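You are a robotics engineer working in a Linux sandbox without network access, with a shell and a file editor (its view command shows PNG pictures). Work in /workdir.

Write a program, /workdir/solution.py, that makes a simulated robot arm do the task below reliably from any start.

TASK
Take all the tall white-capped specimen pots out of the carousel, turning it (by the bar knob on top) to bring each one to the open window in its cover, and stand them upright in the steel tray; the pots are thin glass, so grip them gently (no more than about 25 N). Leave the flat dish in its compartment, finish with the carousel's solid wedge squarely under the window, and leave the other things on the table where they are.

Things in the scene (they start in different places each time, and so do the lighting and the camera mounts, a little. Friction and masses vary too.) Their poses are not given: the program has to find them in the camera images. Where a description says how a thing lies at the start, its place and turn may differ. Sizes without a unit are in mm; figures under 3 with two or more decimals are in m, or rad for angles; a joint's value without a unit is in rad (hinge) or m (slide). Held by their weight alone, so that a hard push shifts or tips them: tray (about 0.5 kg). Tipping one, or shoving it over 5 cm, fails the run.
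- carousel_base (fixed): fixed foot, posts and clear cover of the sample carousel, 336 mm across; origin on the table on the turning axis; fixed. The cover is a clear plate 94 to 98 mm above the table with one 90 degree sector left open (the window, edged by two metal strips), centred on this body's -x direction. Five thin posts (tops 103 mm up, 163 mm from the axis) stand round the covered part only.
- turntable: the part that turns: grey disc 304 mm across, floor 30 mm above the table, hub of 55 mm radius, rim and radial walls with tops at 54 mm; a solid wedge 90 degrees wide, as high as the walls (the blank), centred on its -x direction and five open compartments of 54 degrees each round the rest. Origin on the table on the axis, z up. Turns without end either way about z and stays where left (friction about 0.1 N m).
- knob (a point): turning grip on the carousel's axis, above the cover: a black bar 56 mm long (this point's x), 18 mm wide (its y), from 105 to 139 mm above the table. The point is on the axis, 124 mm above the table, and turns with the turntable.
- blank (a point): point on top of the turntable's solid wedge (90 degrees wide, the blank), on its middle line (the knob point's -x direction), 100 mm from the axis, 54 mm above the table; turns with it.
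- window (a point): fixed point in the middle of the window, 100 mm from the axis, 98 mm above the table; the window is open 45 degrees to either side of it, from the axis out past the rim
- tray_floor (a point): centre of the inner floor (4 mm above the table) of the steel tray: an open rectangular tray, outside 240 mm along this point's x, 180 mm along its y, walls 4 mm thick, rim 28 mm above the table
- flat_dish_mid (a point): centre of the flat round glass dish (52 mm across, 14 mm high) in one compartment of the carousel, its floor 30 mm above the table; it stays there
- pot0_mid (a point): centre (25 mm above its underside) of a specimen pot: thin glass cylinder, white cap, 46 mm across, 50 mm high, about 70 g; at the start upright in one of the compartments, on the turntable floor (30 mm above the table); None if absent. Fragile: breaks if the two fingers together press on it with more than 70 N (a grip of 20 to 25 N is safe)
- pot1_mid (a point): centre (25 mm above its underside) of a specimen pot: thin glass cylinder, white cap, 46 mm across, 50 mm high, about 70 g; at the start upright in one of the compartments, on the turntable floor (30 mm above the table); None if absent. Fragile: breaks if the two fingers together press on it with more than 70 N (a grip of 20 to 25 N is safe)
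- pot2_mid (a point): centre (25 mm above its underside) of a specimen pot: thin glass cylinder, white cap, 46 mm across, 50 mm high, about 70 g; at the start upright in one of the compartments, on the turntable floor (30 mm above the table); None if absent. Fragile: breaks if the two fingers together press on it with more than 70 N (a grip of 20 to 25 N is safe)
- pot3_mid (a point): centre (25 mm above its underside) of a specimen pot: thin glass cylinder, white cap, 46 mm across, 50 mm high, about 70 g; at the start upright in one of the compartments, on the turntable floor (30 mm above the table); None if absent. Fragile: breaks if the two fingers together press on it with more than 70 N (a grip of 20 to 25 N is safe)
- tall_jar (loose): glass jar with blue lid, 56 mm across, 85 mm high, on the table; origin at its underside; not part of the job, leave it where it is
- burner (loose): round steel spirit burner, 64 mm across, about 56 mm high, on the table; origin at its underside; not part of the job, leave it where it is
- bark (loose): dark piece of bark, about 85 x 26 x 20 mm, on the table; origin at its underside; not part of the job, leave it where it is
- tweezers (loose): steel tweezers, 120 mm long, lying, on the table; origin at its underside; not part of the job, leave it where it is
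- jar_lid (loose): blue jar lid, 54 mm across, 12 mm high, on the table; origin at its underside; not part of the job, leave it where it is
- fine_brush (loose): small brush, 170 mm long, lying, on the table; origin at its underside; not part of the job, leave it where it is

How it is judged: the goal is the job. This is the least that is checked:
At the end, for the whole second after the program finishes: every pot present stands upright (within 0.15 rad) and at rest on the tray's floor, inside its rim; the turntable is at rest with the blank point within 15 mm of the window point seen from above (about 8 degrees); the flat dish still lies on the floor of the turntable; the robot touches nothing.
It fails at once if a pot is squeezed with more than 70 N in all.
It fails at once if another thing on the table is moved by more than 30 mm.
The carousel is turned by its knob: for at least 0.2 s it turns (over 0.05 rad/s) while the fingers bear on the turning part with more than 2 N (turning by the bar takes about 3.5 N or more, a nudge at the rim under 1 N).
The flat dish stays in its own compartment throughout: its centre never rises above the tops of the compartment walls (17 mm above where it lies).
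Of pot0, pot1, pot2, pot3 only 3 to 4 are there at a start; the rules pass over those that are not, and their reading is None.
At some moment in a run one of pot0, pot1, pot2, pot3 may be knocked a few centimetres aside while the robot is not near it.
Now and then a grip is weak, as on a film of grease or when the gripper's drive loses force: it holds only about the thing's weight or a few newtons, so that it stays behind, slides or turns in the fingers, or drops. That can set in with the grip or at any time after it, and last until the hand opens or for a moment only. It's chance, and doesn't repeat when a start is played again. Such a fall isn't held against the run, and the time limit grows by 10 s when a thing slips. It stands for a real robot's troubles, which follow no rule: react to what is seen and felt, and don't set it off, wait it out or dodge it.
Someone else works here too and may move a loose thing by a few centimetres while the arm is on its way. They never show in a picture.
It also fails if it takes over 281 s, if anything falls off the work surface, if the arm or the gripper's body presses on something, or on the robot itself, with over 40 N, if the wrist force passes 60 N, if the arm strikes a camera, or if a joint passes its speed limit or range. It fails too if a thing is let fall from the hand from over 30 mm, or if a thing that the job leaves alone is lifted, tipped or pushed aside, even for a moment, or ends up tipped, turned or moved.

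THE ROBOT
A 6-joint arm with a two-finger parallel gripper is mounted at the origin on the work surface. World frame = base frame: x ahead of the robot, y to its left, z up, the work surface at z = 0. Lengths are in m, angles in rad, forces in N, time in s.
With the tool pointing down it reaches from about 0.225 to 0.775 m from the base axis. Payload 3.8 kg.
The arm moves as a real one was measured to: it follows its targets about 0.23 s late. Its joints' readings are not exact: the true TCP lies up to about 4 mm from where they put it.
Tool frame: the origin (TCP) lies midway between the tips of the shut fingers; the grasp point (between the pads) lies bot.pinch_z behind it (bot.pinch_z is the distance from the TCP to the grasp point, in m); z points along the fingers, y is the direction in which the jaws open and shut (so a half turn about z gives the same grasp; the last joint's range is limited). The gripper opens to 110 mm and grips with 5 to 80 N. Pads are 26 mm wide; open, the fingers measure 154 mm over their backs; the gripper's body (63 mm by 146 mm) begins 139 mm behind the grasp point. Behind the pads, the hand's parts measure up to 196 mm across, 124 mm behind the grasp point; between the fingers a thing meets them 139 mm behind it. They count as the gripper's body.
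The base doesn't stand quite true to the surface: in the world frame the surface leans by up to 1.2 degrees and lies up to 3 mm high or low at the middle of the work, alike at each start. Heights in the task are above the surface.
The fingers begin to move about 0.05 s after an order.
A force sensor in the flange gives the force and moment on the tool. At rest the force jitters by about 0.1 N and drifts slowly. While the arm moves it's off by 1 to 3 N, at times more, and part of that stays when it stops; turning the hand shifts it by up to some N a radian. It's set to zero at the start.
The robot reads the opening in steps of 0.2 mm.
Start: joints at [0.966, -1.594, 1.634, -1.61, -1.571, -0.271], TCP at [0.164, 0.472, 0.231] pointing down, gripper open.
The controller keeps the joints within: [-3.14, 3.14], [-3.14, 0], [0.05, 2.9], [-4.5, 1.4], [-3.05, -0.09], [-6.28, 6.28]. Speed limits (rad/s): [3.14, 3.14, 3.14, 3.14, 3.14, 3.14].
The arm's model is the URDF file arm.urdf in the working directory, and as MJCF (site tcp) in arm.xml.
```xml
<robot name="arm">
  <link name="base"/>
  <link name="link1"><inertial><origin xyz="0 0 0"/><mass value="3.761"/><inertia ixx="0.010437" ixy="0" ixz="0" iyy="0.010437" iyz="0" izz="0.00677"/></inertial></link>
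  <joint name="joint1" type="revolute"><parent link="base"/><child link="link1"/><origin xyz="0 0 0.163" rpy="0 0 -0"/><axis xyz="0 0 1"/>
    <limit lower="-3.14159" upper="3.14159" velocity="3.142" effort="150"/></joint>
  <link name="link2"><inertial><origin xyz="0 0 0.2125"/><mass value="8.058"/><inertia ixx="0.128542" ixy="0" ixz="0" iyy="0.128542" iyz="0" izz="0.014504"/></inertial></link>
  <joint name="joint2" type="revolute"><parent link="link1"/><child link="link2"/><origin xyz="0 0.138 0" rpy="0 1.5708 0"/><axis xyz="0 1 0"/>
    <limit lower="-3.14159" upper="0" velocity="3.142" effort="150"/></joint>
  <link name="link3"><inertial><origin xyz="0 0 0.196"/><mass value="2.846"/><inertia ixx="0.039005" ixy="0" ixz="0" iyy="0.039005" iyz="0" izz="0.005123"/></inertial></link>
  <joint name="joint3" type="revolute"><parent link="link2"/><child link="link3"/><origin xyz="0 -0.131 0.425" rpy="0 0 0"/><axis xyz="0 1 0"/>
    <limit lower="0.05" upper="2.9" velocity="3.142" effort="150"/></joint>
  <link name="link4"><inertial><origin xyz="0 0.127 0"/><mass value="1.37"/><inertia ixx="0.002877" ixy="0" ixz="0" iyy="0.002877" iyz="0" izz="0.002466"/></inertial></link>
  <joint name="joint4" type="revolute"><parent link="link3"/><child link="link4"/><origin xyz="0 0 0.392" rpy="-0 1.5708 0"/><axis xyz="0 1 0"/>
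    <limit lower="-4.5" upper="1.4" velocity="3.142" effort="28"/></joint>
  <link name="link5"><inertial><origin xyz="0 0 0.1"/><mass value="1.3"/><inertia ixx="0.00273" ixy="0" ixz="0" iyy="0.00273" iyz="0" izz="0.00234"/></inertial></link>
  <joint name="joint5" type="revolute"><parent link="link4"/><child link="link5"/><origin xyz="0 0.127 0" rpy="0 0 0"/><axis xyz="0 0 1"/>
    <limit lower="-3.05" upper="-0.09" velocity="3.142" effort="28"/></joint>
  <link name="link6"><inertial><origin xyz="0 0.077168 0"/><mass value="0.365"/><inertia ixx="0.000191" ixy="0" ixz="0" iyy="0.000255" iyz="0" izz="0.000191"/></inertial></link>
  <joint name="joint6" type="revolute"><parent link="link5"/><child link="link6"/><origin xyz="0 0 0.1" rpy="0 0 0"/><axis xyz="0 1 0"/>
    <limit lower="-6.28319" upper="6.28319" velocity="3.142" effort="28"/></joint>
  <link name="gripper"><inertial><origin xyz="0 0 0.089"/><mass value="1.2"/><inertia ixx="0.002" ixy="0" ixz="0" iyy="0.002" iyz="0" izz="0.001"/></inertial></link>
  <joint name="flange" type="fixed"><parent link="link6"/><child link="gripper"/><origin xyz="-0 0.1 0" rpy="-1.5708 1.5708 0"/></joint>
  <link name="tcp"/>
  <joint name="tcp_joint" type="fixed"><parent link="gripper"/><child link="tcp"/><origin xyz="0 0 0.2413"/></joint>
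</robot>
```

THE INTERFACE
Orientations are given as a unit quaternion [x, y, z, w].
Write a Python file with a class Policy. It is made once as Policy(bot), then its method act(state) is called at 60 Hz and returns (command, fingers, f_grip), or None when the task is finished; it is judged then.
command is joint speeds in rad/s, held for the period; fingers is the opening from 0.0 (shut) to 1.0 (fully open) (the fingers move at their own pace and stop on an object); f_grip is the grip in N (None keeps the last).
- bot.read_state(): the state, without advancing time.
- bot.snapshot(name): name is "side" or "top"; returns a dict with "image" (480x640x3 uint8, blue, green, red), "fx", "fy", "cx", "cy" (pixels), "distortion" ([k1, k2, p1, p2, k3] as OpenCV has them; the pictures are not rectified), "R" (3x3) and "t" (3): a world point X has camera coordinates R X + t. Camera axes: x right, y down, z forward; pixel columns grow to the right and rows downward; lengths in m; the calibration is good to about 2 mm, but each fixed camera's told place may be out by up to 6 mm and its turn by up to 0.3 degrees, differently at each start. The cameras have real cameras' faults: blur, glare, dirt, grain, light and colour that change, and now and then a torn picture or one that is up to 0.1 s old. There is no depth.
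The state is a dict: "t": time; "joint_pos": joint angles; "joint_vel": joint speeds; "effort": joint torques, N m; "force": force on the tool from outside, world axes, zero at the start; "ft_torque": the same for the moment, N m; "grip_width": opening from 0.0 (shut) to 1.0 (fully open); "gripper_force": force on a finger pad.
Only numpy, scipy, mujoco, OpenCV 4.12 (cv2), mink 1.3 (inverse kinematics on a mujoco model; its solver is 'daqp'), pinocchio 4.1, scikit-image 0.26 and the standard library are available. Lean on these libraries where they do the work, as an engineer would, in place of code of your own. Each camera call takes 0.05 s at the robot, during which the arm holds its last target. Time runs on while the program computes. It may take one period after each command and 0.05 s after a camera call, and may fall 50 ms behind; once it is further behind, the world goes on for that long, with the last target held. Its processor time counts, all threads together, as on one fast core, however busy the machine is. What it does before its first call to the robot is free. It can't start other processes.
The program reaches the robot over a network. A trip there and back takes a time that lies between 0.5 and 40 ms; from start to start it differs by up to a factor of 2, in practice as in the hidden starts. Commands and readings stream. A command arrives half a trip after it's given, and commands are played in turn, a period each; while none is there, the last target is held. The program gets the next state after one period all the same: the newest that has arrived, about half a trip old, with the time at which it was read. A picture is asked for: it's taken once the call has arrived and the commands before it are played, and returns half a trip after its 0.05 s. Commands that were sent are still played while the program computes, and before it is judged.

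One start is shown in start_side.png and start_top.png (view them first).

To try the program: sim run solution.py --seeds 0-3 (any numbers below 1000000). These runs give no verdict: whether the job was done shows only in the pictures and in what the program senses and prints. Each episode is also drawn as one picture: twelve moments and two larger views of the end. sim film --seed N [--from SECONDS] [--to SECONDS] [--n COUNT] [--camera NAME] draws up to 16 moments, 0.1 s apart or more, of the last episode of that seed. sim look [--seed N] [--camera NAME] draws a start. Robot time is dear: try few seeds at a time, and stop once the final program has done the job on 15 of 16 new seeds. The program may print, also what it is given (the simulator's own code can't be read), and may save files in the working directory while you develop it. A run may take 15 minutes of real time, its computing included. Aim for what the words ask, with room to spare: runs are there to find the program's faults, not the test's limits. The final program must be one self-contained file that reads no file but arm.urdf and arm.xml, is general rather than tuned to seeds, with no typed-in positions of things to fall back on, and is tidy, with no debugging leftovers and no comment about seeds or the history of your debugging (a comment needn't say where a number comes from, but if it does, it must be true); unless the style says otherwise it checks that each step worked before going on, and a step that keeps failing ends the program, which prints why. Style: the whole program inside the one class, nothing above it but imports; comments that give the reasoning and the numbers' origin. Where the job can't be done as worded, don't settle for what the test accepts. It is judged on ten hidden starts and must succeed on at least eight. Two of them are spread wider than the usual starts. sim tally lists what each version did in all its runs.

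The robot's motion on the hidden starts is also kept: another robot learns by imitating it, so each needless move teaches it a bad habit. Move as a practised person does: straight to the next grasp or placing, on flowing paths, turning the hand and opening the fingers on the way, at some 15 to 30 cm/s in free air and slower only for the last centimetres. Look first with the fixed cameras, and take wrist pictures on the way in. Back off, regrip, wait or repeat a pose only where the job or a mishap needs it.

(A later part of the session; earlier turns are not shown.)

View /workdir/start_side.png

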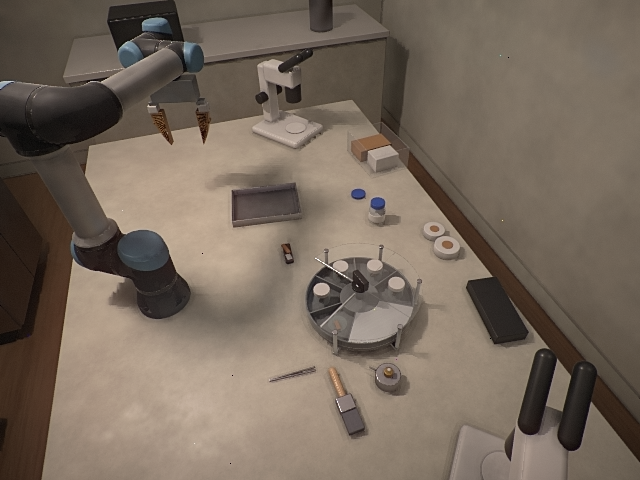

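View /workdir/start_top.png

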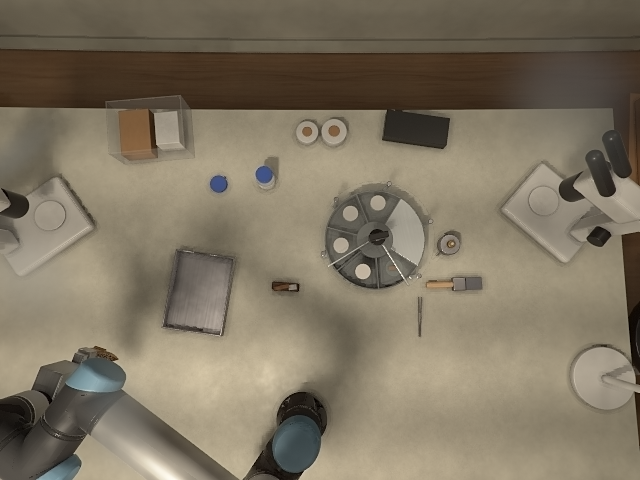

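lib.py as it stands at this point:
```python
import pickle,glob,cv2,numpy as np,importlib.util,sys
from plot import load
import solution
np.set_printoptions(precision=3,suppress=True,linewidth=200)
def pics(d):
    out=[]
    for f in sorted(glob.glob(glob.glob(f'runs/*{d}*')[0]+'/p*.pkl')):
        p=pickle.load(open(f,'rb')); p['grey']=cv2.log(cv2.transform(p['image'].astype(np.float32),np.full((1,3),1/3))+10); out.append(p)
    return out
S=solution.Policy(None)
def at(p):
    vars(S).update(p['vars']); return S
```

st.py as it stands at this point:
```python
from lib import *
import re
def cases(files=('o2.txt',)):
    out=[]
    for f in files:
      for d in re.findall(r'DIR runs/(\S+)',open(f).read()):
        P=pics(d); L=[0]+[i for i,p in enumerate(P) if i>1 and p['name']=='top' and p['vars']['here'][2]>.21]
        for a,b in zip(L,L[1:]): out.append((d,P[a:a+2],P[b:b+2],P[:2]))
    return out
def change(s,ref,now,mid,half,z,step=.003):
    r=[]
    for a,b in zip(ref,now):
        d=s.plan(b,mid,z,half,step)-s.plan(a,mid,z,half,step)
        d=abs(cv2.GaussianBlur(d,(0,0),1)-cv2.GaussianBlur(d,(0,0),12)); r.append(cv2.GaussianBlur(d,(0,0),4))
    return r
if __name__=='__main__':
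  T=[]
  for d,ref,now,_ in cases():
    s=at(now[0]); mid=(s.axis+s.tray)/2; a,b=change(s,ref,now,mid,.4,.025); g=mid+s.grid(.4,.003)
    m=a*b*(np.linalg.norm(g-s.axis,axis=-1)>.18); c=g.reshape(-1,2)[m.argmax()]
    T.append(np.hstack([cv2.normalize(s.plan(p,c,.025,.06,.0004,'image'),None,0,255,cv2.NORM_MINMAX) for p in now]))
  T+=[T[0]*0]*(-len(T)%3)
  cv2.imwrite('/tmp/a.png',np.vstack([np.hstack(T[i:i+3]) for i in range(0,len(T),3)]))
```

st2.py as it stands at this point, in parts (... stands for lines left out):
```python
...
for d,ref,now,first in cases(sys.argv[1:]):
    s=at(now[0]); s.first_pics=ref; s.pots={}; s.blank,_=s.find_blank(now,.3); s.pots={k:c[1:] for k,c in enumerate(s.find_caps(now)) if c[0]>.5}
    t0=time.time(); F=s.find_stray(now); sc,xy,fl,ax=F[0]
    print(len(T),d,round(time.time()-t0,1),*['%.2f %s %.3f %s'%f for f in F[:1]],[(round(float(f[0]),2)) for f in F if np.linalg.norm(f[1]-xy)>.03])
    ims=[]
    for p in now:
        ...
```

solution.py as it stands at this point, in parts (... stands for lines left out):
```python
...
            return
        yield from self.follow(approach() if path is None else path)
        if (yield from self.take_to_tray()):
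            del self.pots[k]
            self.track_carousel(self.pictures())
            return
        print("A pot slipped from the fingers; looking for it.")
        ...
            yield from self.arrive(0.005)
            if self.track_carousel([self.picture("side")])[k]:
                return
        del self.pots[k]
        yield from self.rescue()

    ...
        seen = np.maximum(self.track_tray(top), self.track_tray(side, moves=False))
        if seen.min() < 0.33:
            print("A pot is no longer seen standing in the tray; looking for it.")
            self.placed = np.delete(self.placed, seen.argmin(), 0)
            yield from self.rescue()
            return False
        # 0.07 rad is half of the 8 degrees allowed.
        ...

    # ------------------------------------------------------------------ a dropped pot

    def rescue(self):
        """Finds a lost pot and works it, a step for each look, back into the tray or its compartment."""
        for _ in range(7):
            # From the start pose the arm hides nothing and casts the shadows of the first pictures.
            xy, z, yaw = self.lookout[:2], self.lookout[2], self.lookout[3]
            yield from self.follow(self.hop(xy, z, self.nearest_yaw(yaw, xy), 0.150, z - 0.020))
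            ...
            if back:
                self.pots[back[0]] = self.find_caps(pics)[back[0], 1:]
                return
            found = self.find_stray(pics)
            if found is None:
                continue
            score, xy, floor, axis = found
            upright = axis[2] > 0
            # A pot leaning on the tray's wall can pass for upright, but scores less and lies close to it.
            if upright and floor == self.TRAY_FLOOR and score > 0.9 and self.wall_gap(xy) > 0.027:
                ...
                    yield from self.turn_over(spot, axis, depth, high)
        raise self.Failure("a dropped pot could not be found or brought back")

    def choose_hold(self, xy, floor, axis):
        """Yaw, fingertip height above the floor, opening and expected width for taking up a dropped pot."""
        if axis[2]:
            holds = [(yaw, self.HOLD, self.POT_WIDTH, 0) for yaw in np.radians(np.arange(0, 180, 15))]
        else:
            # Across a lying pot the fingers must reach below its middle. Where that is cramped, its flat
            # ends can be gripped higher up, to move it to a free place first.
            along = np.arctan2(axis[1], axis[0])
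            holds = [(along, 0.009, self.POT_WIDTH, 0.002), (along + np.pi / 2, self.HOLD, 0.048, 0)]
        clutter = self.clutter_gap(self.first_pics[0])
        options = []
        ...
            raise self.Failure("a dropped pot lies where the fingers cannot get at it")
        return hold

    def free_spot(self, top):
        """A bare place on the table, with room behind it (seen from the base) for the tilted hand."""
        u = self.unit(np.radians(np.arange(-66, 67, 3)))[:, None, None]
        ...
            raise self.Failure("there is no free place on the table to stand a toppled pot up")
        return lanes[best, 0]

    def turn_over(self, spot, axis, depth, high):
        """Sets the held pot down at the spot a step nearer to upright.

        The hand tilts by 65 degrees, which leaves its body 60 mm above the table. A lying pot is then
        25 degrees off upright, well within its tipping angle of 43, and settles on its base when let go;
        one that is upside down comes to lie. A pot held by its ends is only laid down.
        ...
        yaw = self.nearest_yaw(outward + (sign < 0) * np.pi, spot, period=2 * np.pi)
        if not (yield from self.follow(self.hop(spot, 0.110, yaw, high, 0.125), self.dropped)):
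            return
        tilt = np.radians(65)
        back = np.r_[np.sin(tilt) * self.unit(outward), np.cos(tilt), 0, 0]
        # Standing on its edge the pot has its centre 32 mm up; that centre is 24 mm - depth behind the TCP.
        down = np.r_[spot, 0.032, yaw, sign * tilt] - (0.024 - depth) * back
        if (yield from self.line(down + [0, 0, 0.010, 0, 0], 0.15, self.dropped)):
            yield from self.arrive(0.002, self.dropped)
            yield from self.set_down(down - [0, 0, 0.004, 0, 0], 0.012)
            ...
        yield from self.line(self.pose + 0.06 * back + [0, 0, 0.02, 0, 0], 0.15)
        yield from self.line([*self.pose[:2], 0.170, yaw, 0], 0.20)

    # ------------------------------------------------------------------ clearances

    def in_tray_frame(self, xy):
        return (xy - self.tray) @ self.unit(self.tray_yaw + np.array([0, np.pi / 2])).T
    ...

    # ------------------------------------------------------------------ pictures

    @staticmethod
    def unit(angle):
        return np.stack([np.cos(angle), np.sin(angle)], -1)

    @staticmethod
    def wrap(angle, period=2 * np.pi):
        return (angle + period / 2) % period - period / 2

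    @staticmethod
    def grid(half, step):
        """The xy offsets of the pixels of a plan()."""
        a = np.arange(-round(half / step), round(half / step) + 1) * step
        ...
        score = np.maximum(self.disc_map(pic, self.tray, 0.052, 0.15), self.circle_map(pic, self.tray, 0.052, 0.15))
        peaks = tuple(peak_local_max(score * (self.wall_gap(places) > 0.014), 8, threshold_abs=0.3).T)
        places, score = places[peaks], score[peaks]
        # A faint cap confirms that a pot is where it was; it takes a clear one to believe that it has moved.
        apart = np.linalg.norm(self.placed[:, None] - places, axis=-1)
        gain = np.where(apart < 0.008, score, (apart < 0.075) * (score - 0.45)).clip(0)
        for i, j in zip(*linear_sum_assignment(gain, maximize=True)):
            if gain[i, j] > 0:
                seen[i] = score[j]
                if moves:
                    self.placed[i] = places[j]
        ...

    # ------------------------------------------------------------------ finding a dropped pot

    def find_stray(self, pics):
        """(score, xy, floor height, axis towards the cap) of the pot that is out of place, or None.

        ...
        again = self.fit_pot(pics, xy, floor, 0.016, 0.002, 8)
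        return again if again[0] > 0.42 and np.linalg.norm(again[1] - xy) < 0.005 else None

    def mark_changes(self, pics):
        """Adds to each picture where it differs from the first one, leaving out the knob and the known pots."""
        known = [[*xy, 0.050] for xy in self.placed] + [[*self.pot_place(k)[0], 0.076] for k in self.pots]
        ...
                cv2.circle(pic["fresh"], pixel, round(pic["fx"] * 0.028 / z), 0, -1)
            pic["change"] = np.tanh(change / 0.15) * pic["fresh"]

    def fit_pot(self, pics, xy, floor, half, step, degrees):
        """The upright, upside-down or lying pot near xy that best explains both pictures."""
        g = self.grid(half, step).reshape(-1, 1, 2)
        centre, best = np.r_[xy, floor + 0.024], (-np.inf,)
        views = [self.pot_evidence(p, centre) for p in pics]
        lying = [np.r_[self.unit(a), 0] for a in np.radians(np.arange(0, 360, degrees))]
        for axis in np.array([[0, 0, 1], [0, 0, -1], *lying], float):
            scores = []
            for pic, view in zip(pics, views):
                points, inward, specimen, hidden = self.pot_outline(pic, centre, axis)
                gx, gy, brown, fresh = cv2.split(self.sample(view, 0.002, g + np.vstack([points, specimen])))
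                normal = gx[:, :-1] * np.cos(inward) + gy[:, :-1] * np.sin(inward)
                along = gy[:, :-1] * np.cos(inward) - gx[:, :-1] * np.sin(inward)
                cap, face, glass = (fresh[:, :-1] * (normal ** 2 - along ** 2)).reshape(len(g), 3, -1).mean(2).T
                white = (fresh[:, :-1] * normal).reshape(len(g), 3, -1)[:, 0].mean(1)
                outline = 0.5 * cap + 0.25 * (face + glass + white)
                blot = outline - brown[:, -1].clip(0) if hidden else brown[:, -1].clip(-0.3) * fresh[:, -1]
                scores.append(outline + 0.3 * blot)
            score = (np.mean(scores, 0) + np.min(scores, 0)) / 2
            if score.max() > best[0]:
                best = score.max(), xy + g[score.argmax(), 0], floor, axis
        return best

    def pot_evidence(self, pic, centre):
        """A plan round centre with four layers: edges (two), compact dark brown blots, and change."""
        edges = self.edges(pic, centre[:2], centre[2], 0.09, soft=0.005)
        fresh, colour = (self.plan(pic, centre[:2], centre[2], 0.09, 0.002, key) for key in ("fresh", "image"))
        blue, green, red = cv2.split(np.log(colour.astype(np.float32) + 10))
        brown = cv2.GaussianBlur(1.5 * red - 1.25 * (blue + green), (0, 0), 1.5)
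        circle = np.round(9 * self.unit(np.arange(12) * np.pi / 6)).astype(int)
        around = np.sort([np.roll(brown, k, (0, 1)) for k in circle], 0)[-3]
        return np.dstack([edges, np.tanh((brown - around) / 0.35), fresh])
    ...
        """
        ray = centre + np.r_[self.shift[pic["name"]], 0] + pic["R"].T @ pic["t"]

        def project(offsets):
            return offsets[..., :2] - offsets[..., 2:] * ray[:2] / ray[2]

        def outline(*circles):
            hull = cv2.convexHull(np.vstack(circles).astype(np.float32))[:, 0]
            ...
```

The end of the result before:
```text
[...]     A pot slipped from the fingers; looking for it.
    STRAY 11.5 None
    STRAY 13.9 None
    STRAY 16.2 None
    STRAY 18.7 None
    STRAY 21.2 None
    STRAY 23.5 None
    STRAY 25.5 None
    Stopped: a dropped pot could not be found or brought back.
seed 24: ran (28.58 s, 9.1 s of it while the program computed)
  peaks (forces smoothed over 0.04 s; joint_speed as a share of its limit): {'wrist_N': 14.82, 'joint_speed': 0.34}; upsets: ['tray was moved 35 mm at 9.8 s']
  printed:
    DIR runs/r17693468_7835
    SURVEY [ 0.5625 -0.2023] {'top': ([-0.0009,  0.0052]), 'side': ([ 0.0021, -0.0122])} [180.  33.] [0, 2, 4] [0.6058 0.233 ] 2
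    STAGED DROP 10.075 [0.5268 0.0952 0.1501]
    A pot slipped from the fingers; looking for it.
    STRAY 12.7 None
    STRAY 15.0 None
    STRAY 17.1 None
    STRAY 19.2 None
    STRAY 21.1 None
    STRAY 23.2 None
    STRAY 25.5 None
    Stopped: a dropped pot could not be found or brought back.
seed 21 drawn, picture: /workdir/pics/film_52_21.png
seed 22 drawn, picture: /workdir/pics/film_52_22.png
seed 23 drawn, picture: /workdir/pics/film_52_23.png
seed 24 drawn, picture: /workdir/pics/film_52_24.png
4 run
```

```bash
cd /workdir; cat > show.py <<'E'
from lib import *
T=[]
for spec in sys.argv[1:]:
    d,t=spec.split(':'); P=pics(d); i=[i for i,p in enumerate(P) if p['name']=='top' and p['time']>=float(t)-.3][0]
    T.append(np.hstack([cv2.resize(P[i]['image'][130:400,110:470],None,fx=2.3,fy=2.3,interpolation=cv2.INTER_CUBIC),cv2.resize(P[i+1]['image'][110:380,120:480],None,fx=2.3,fy=2.3,interpolation=cv2.INTER_CUBIC)]))
cv2.imwrite('/tmp/a.png',np.vstack(T))
E
python3 show.py 7832:14.8 7836:13.9 7835:15; cp /tmp/a.png /tmp/b.png; python3 show.py 7830:23.9 7832:52.2; grep -A40 "7835" o4.txt | grep tray | head -4
```

View /tmp/b.png

View /workdir/pics/film_52_22.png

```text
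    tray 8.1 top [0. 0.] [] []
    tray 12.7 top [-32. -14.] [] []
    tray 15.0 top [0. 0.] [] []
    tray 17.1 top [0. 0.] [] []
```

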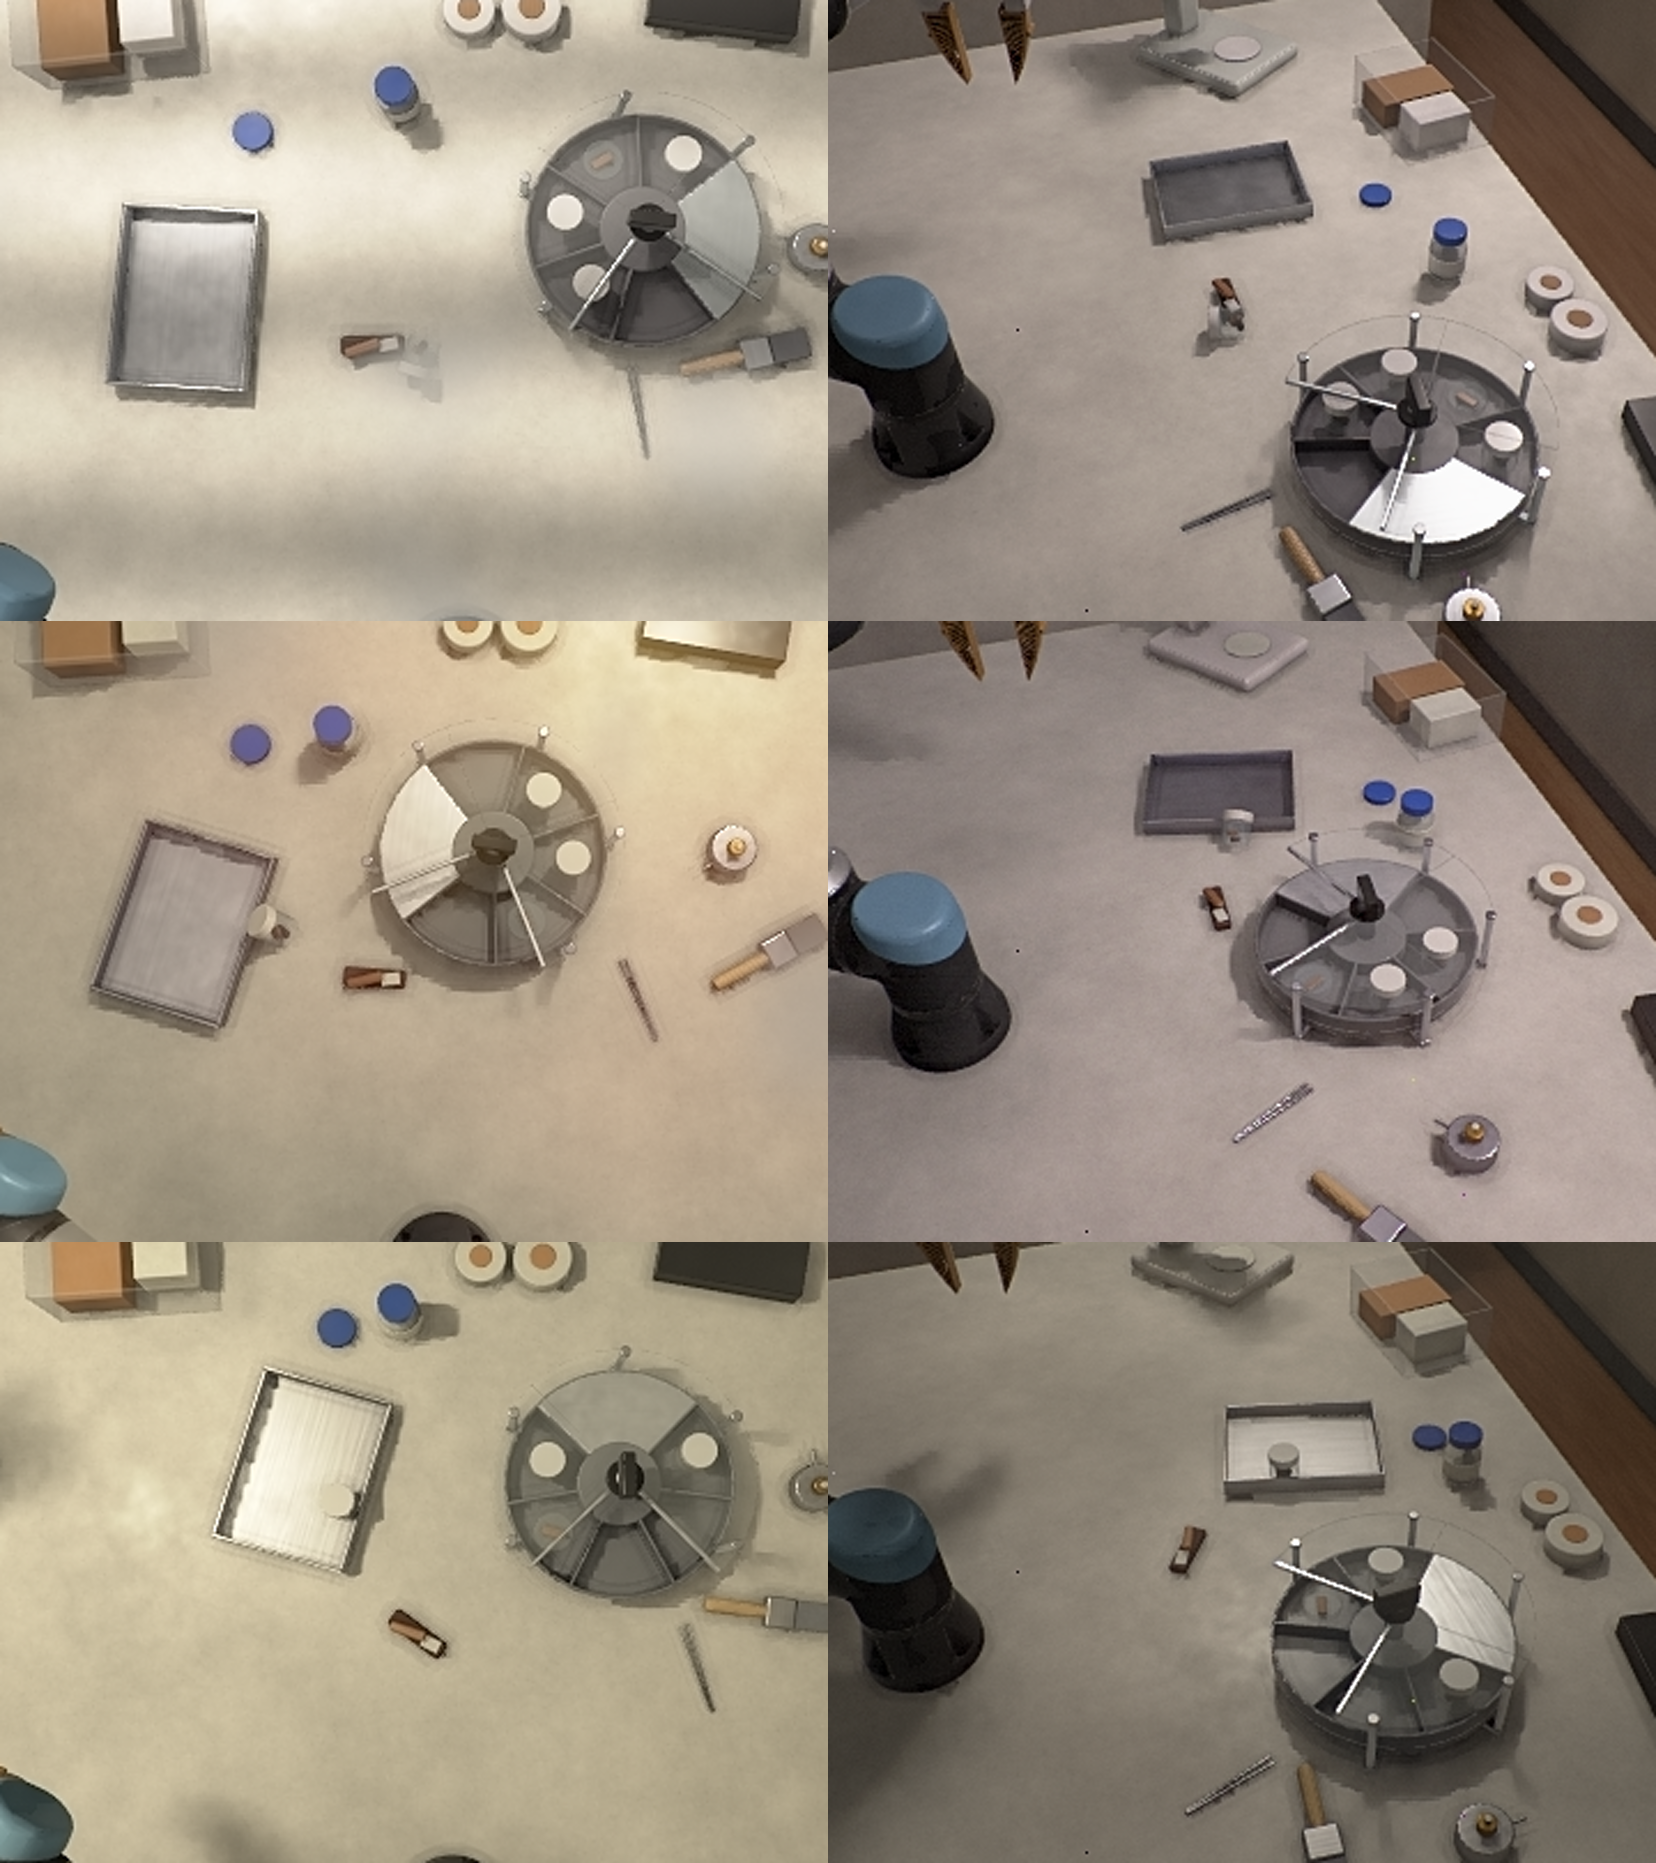

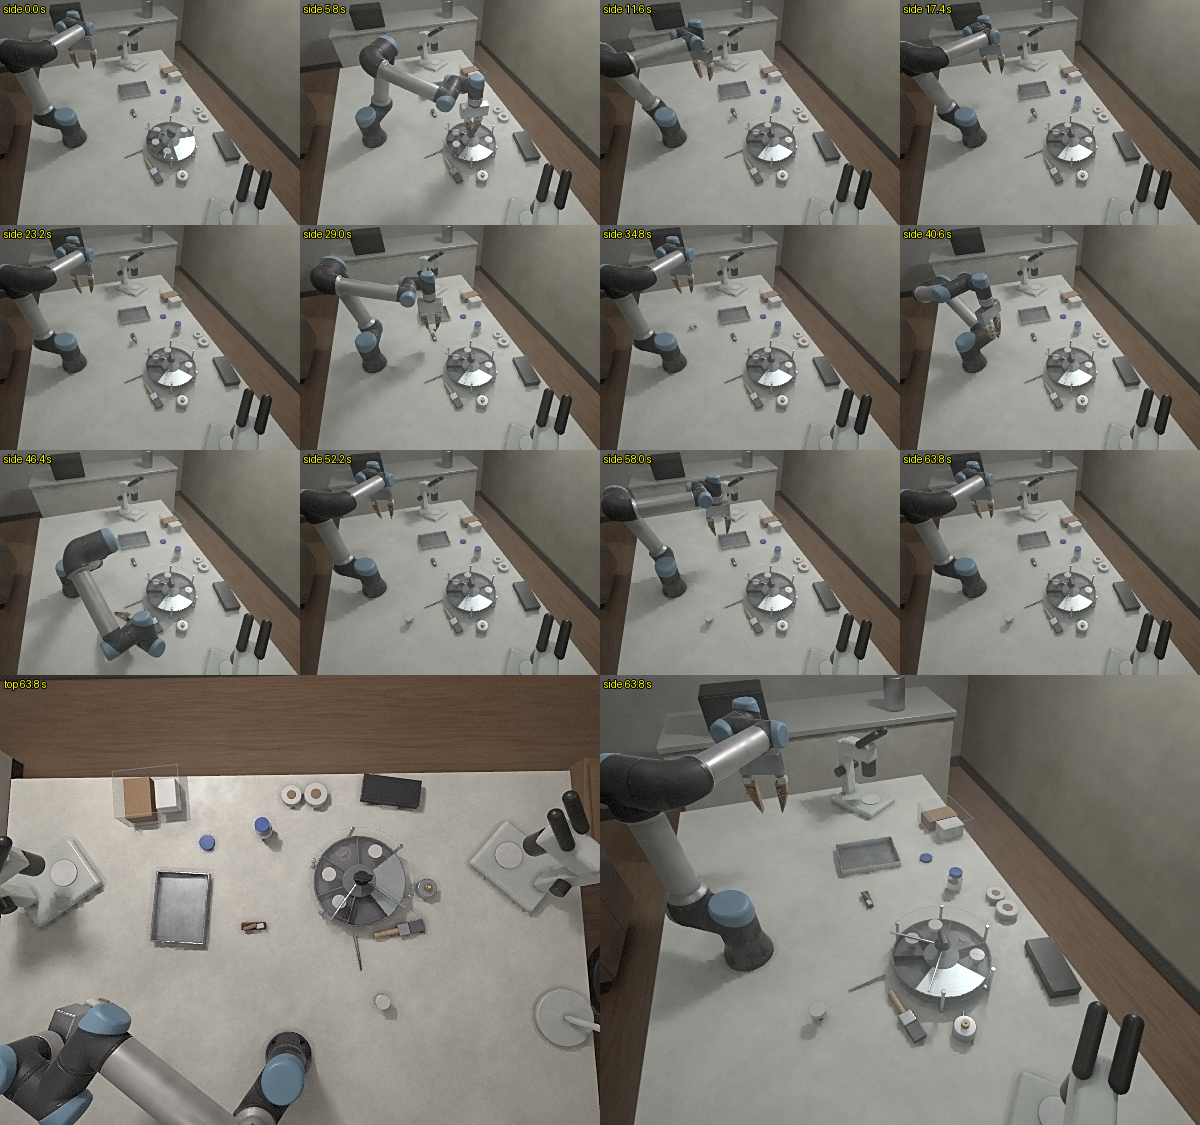

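```bash
cd /workdir; python3 - <<'E'
s=open('solution.py').read()
def rep(a,b):
    global s
    assert s.count(a)==1,(s.count(a),a)
    s=s.replace(a,b)
i=s.index("    def fit_pot("); j=s.index("    def pot_evidence")
s=s[:i]+'''    def fit_pot(self, pics, xy, floor, half, step, degrees):
        """The pot near xy that best explains both pictures: on either end, lying, or leaning on something."""
        g = self.grid(half, step)
        offsets, slack = g.reshape(-1, 1, 2), np.ones((2 * round(0.005 / step) + 1,) * 2)
        centre, best = np.r_[xy, floor + 0.024], (-np.inf,)
        views = [self.pot_evidence(p, centre) for p in pics]
        axes = [np.array([0.0, 0, 1]), np.array([0.0, 0, -1])]
        axes += [np.r_[self.unit(a), 0] for a in np.radians(np.arange(0, 360, degrees))]
        axes += [np.r_[self.unit(a), 1] / np.sqrt(2) for a in np.radians(np.arange(0, 360, 2 * degrees))]
        for axis in axes:
            scores = []
            for pic, view in zip(pics, views):
                points, inward, specimen, hidden = self.pot_outline(pic, centre, axis)
                gx, gy, brown, fresh = cv2.split(self.sample(view, 0.002, offsets + np.vstack([points, specimen])))
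                normal = gx[:, :-1] * np.cos(inward) + gy[:, :-1] * np.sin(inward)
                along = gy[:, :-1] * np.cos(inward) - gx[:, :-1] * np.sin(inward)
                cap, face, glass = (fresh[:, :-1] * (normal ** 2 - along ** 2)).reshape(len(offsets), 3, -1).mean(2).T
                # A cap is mostly brighter than what is round it, but darker than a glaring tray.
                contrast = (fresh[:, :-1] * normal).reshape(len(offsets), 3, -1)[:, 0].mean(1)
                outline = 0.5 * cap + 0.25 * (face + glass + np.maximum(contrast, -0.5 * contrast))
                blot = outline - brown[:, -1].clip(0) if hidden else brown[:, -1].clip(-0.3) * fresh[:, -1]
                scores.append((outline + 0.3 * blot).reshape(g.shape[:2]))
            # Away from the carousel the cameras disagree by some millimetres; the top one sets the place.
            scores[1] = cv2.dilate(scores[1], slack)
            score = (np.mean(scores, 0) + np.min(scores, 0)) / 2 - 0.05 * (0 < axis[2] < 1)   # leaning is rare
            if score.max() > best[0]:
                best = score.max(), xy + offsets[score.argmax(), 0], floor, axis
        return best

'''+s[j:]
rep('''        def project(offsets):
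            return offsets[..., :2] - offsets[..., 2:] * ray[:2] / ray[2]
''','''        lift = 0.025 * abs(axis[2]) + 0.023 * np.linalg.norm(axis[:2]) - 0.024   # leaning raises the centre

        def project(offsets):
            return offsets[..., :2] - (offsets[..., 2:] + lift) * ray[:2] / ray[2]
''')
s=s.replace("pic[\"t\"]\n\n        lift","pic[\"t\"]\n        lift")
i=s.index("    def find_stray("); j=s.index("    def mark_changes")
s=s[:i]+'''    def find_stray(self, pics, likely, tried):
        """(score, xy, floor height, axis towards the cap) of the pot that is out of place, or None.

        A pot is fitted at the likely place and wherever both cameras show a change since the start, except
        at places tried in vain. The best fit must be found again in new pictures, since it may still be rolling.
        """
        def fit(xy, floor, *search):
            return self.fit_pot(pics, xy, floor or self.TRAY_FLOOR * (self.wall_gap(xy) > 0), *search)

        def belief(found):
            if any(np.linalg.norm(found[1] - xy) < 0.015 for xy in tried):
                return -1
            return found[0] + 0.15 * np.exp(-np.linalg.norm(found[1] - likely) / 0.1)

        self.mark_changes(pics)
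        mid, fits = (self.axis + self.tray) / 2, [fit(likely, 0.0, 0.024, 0.004, 20)]
        places = mid + self.grid(0.55, 0.005)
        x, y = np.moveaxis(places - self.axis, -1, 0)
        radius, off_window = np.hypot(x, y), abs(self.wrap(np.arctan2(y, x) - self.window))
        in_window, reach = (radius < 0.14) & (off_window < 0.8), np.linalg.norm(places, axis=-1)
        # What a pot can rest on: table or tray, a compartment, the hub or wedge, the cover.
        for floor, region, count in ((0.0, (radius > 0.165) & (reach > 0.25) & (reach < 0.78), 20),
                                     (self.TURNTABLE_FLOOR, in_window & (radius > 0.07), 3), (0.054, in_window, 2),
                                     (self.COVER, (radius < 0.17) & (off_window > 0.6), 8)):
            change = np.prod([cv2.GaussianBlur(self.plan(p, mid, floor + 0.025, 0.55, 0.005, "change"), (0, 0), 2.4)
                              for p in pics], 0)
            fits += [fit(places[tuple(peak)], floor, 0.024, 0.004, 20)
                     for peak in peak_local_max(change * region, 4, threshold_abs=0.005, num_peaks=count)]
        fits = [fit(xy, floor, 0.012, 0.002, 9) for _, xy, floor, _ in sorted(fits, key=belief)[-4:]]
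        _, xy, floor, _ = max(fits, key=belief)
        pics = self.pictures()
        self.mark_changes(pics)
        again = fit(xy, floor, 0.012, 0.002, 9)
        return again if belief(again) > 0.45 and np.linalg.norm(again[1] - xy) < 0.005 else None

'''+s[j:]
# rescue
rep('''        for _ in range(7):
            # From the start''','''        tried = []
        for _ in range(8):
            # From the start''')
rep("def rescue(self):","def rescue(self, likely):")
rep("""        del self.pots[k]
        yield from self.rescue()""","""        del self.pots[k]
        yield from self.rescue(self.here[:2])""")
rep("""            self.placed = np.delete(self.placed, seen.argmin(), 0)
            yield from self.rescue()""","""            likely, self.placed = self.placed[seen.argmin()], np.delete(self.placed, seen.argmin(), 0)
            yield from self.rescue(likely)""")
rep("found = self.find_stray(pics)","found = self.find_stray(pics, likely, tried)")
i=s.index("            upright = axis[2] > 0"); j=s.index("    def choose_hold")
s=s[:i]+'''            upright = axis[2] == 1
            # A pot that leans a little on the tray's wall can pass for upright, so one that close is set anew.
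            if upright and floor == self.TRAY_FLOOR and score > 0.5 and self.wall_gap(xy) > 0.028:
                self.placed = np.vstack([self.placed, xy])
                return
            yaw, depth, self.opening, size = self.choose_hold(xy, floor, axis)
            spot = None if upright else self.free_spot(pics[0], xy)
            high = max(0.165, floor + 0.070)   # over the knob, or over a pot on the cover
            yield from self.follow(self.hop(xy, floor + depth, yaw, high, high - 0.020))
            yield from self.arrive(0.004)
            if upright:
                if (yield from self.take_to_tray(high)):
                    return
            elif (yield from self.grasp(size)):
                yield from self.turn_over(spot, axis, depth, high)
            likely = self.here[:2] if upright or self.dropped() else spot
            if score < 0.55 and self.here[2] < floor + depth + 0.005 and np.linalg.norm(self.here[:2] - xy) < 0.005:
                tried.append(xy)   # a doubtful fit, and the fingers found nothing there
        raise self.Failure("a dropped pot could not be found or brought back")

'''+s[j:]
rep('''        if axis[2]:
            holds = [(yaw, self.HOLD, self.POT_WIDTH, 0) for yaw in np.radians(np.arange(0, 180, 15))]
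''','''        along = np.arctan2(axis[1], axis[0])
        if abs(axis[2]) == 1:
            holds = [(yaw, self.HOLD, self.POT_WIDTH, 0) for yaw in np.radians(np.arange(0, 180, 15))]
        elif axis[2]:
            holds = [(along, self.HOLD + 0.004, self.POT_WIDTH, 0)]   # across it, above the tray's wall
''')
rep('''            along = np.arctan2(axis[1], axis[0])
            holds = [(along, 0.009''','''            holds = [(along, 0.009''')
i=s.index("    def free_spot"); j=s.index("    def turn_over")
s=s[:i]+'''    def free_spot(self, top, xy):
        """A bare place on the table for the pot now at xy, with room behind it for the tilted hand."""
        u = self.unit(np.radians(np.arange(-66, 67, 3)))[:, None, None]
        lanes = ((np.array([0.35, 0.39, 0.43])[:, None] + [0, 0.1, 0.2])[..., None] * u).reshape(-1, 3, 2)
        # The straight ways there and on to the start pose must keep away from the base.
        for end in (xy, self.lookout[:2]):
            lanes = lanes[np.linalg.norm(np.linspace(end, lanes[:, 0], 20), axis=-1).min(0) > 0.245]
        now = np.where(np.linalg.norm(lanes - xy, axis=-1) < 0.09, 1, self.clutter_gap(top)(lanes))   # all but the pot
        gaps = np.min([now, self.clutter_gap(self.first_pics[0])(lanes), -self.wall_gap(lanes),
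                       np.linalg.norm(lanes - self.axis, axis=-1) - 0.2], axis=(0, 2))
        best = np.argmax(np.minimum(gaps, 0.08) - 0.03 * np.linalg.norm(lanes[:, 0] - xy, axis=1))
        if gaps[best] < 0.040:
            raise self.Failure("there is no free place on the table to stand a toppled pot up")
        return lanes[best, 0]

'''+s[j:]
rep('''The hand tilts by 65 degrees,''','''The hand tilts by at most 65 degrees,''')
rep("        tilt = np.radians(65)\n","        tilt = min(np.arccos(axis[2]), np.radians(65))\n")
rep('''        # Standing on its edge the pot has its centre 32 mm up; that centre is 24 mm - depth behind the TCP.
        down = np.r_[spot, 0.032, yaw, sign * tilt] - (0.024 - depth) * back
''','''        down = (np.r_[spot, self.centre_height(np.arccos(axis[2]) - tilt), yaw, sign * tilt]
                - (self.centre_height(np.arccos(axis[2])) - depth) * back)
''')
rep("    # ------------------------------------------------------------------ clearances\n",'''    @staticmethod
    def centre_height(tilt):
        """Height of the centre of a pot whose axis is that far from upright."""
        return 0.025 * abs(np.cos(tilt)) + 0.023 * np.sin(tilt)

    # ------------------------------------------------------------------ clearances
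''')
rep("lift = 0.025 * abs(axis[2]) + 0.023 * np.linalg.norm(axis[:2]) - 0.024   # leaning raises the centre","lift = self.centre_height(np.arccos(axis[2])) - 0.024   # leaning raises the centre")
rep("down + [0, 0, 0.010, 0, 0]","down + [0, 0, 0.012, 0, 0]")
rep('''        # A faint cap confirms that a pot is where it was; it takes a clear one to believe that it has moved.
        apart = np.linalg.norm(self.placed[:, None] - places, axis=-1)
        gain = np.where(apart < 0.008, score, (apart < 0.075) * (score - 0.45)).clip(0)
''','''        # A faint cap confirms that a pot is where it was; it takes a clear one to believe that it has moved.
        # The side camera, up to 10 mm out here and looking past the fingers, is believed only for big moves.
        same, clear, notice = (0.008, 0.40, 0.0) if pic["name"] == "top" else (0.012, 0.55, 0.015)
        apart = np.linalg.norm(self.placed[:, None] - places, axis=-1)
        gain = np.where(apart < same, score, (apart < 0.075) * (score - clear)).clip(0)
''')
rep("                if moves:\n","                if moves and apart[i, j] > notice:\n")
open('solution.py','w').write(s)
h=open('harness.txt').read().replace("def find_stray(s, pics):","def find_stray(s, pics, *a):").replace("super().find_stray(pics)","super().find_stray(pics, *a)")
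open('harness.txt','w').write(h)
E
cat > st2.py <<'E'
from st import *
import time
T=[]
C=[(d,ref,now) for d,ref,now,_ in cases(['o2.txt'])]; C=[c for i,c in enumerate(C) if i not in(1,14,18,3,13,16,10,12)]
for spec in '7830:8.3 7830:23.9 7832:14.8 7832:22.9 7832:34.1 7832:52.2 7836:13.9 7835:15'.split()+sys.argv[1:]:
    d,t=spec.split(':'); P=pics(d); i=[i for i,p in enumerate(P) if p['name']=='top' and p['time']>=float(t)-.3][0]; C.append((d,P[:2],P[i:i+2]))
for d,ref,now in C:
    s=at(now[0]); s.first_pics=ref; s.pots={}; s.blank,_=s.find_blank(now,s.blank); s.pots={k:c[1:] for k,c in enumerate(s.find_caps(now)) if c[0]>.5}
    s.pictures=lambda:now; log=[]; f0=solution.Policy.fit_pot
    def fp(*a):
        r=f0(s,*a); log.append(r); return r
    s.fit_pot=fp
    t0=time.time(); F=s.find_stray(now,np.array([.9,.9]) if len(T)!=16 else np.array([.175,-.303]),[]); sc,xy,fl,ax=log[-1]
    print(len(T),d,round(time.time()-t0,1),F is not None,'%.2f %s %.3f %s'%log[-1],max([(round(float(f[0]),2)) for f in log if np.linalg.norm(f[1]-xy)>.05]))
    ims=[]
    for p in now:
        im=cv2.normalize(s.plan(p,xy,fl+.024,.06,.0004,'image'),None,0,255,cv2.NORM_MINMAX); pts,_,sp,h=s.pot_outline(p,np.r_[xy,fl+.024],ax)
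        for q in pts: cv2.circle(im,tuple((q/.0004+150).astype(int)),1,(0,0,255),-1)
        cv2.circle(im,tuple((sp/.0004+150).astype(int)),3,(255,0,0) if h else (0,255,0),-1); cv2.putText(im,'%d %.2f'%(len(T),sc),(3,18),0,.6,(255,0,0),2); ims.append(im)
    T.append(np.hstack(ims))
T+=[T[0]*0]*(-len(T)%3)
cv2.imwrite('/tmp/a.png',cv2.resize(np.vstack([np.hstack(T[i:i+3]) for i in range(0,len(T),3)]),None,fx=.75,fy=.75,interpolation=cv2.INTER_AREA))
E
python3 st2.py
```

View /tmp/a.png

```text
0 r16529980_26469 4.6 True 0.53 [0.476 0.324] 0.004 [-0.588 -0.809  0.   ] 0.42
1 r16529980_26469 3.8 True 0.80 [0.378 0.116] 0.000 [ 0.  0. -1.] 0.55
2 r16530238_26473 3.0 True 0.68 [0.648 0.345] 0.004 [0.588 0.809 0.   ] 0.42
3 r16530238_26473 4.2 True 0.77 [0.483 0.329] 0.004 [-0.156  0.988  0.   ] 0.6
4 r16530238_26473 4.6 True 0.66 [0.566 0.184] 0.000 [0.156 0.988 0.   ] 0.47
5 r16530238_26473 5.9 True 0.76 [0.575 0.325] 0.004 [-0.309  0.951  0.   ] 0.6
6 r16529970_26472 2.8 True 0.70 [0.314 0.033] 0.000 [ 0.588 -0.809  0.   ] 0.52
7 r16529970_26472 5.2 True 1.13 [0.366 0.164] 0.004 [ 0.219 -0.672  0.707] 0.43
8 r16529970_26472 5.5 True 0.88 [0.37  0.075] 0.000 [ 0.707 -0.707  0.   ] 0.59
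9 r16620330_28889 3.9 True 0.74 [0.71  0.081] 0.000 [ 0.156 -0.988  0.   ] 0.45
10 r16620330_28889 5.3 True 1.08 [0.545 0.117] 0.000 [0. 0. 1.] 0.41
11 7830 4.1 True 0.74 [0.487 0.213] 0.000 [-0.309 -0.951  0.   ] 0.37
12 7830 4.1 True 0.56 [0.259 0.363] 0.000 [0. 0. 1.] 0.37
13 7832 4.5 True 0.47 [0.426 0.117] 0.000 [1. 0. 0.] 0.39
14 7832 4.2 True 0.60 [0.41  0.052] 0.000 [-0.951  0.309  0.   ] 0.48
15 7832 4.6 True 0.63 [0.158 0.311] 0.000 [-0.951  0.309  0.   ] 0.46
16 7832 5.1 True 0.79 [ 0.177 -0.305] 0.000 [0. 0. 1.] 0.46
17 7836 5.5 True 0.51 [0.535 0.312] 0.004 [ 0.951 -0.309  0.   ] 0.5
18 7835 5.1 True 0.53 [ 0.499 -0.256] 0.098 [ 0.707 -0.707  0.   ] 0.44
```

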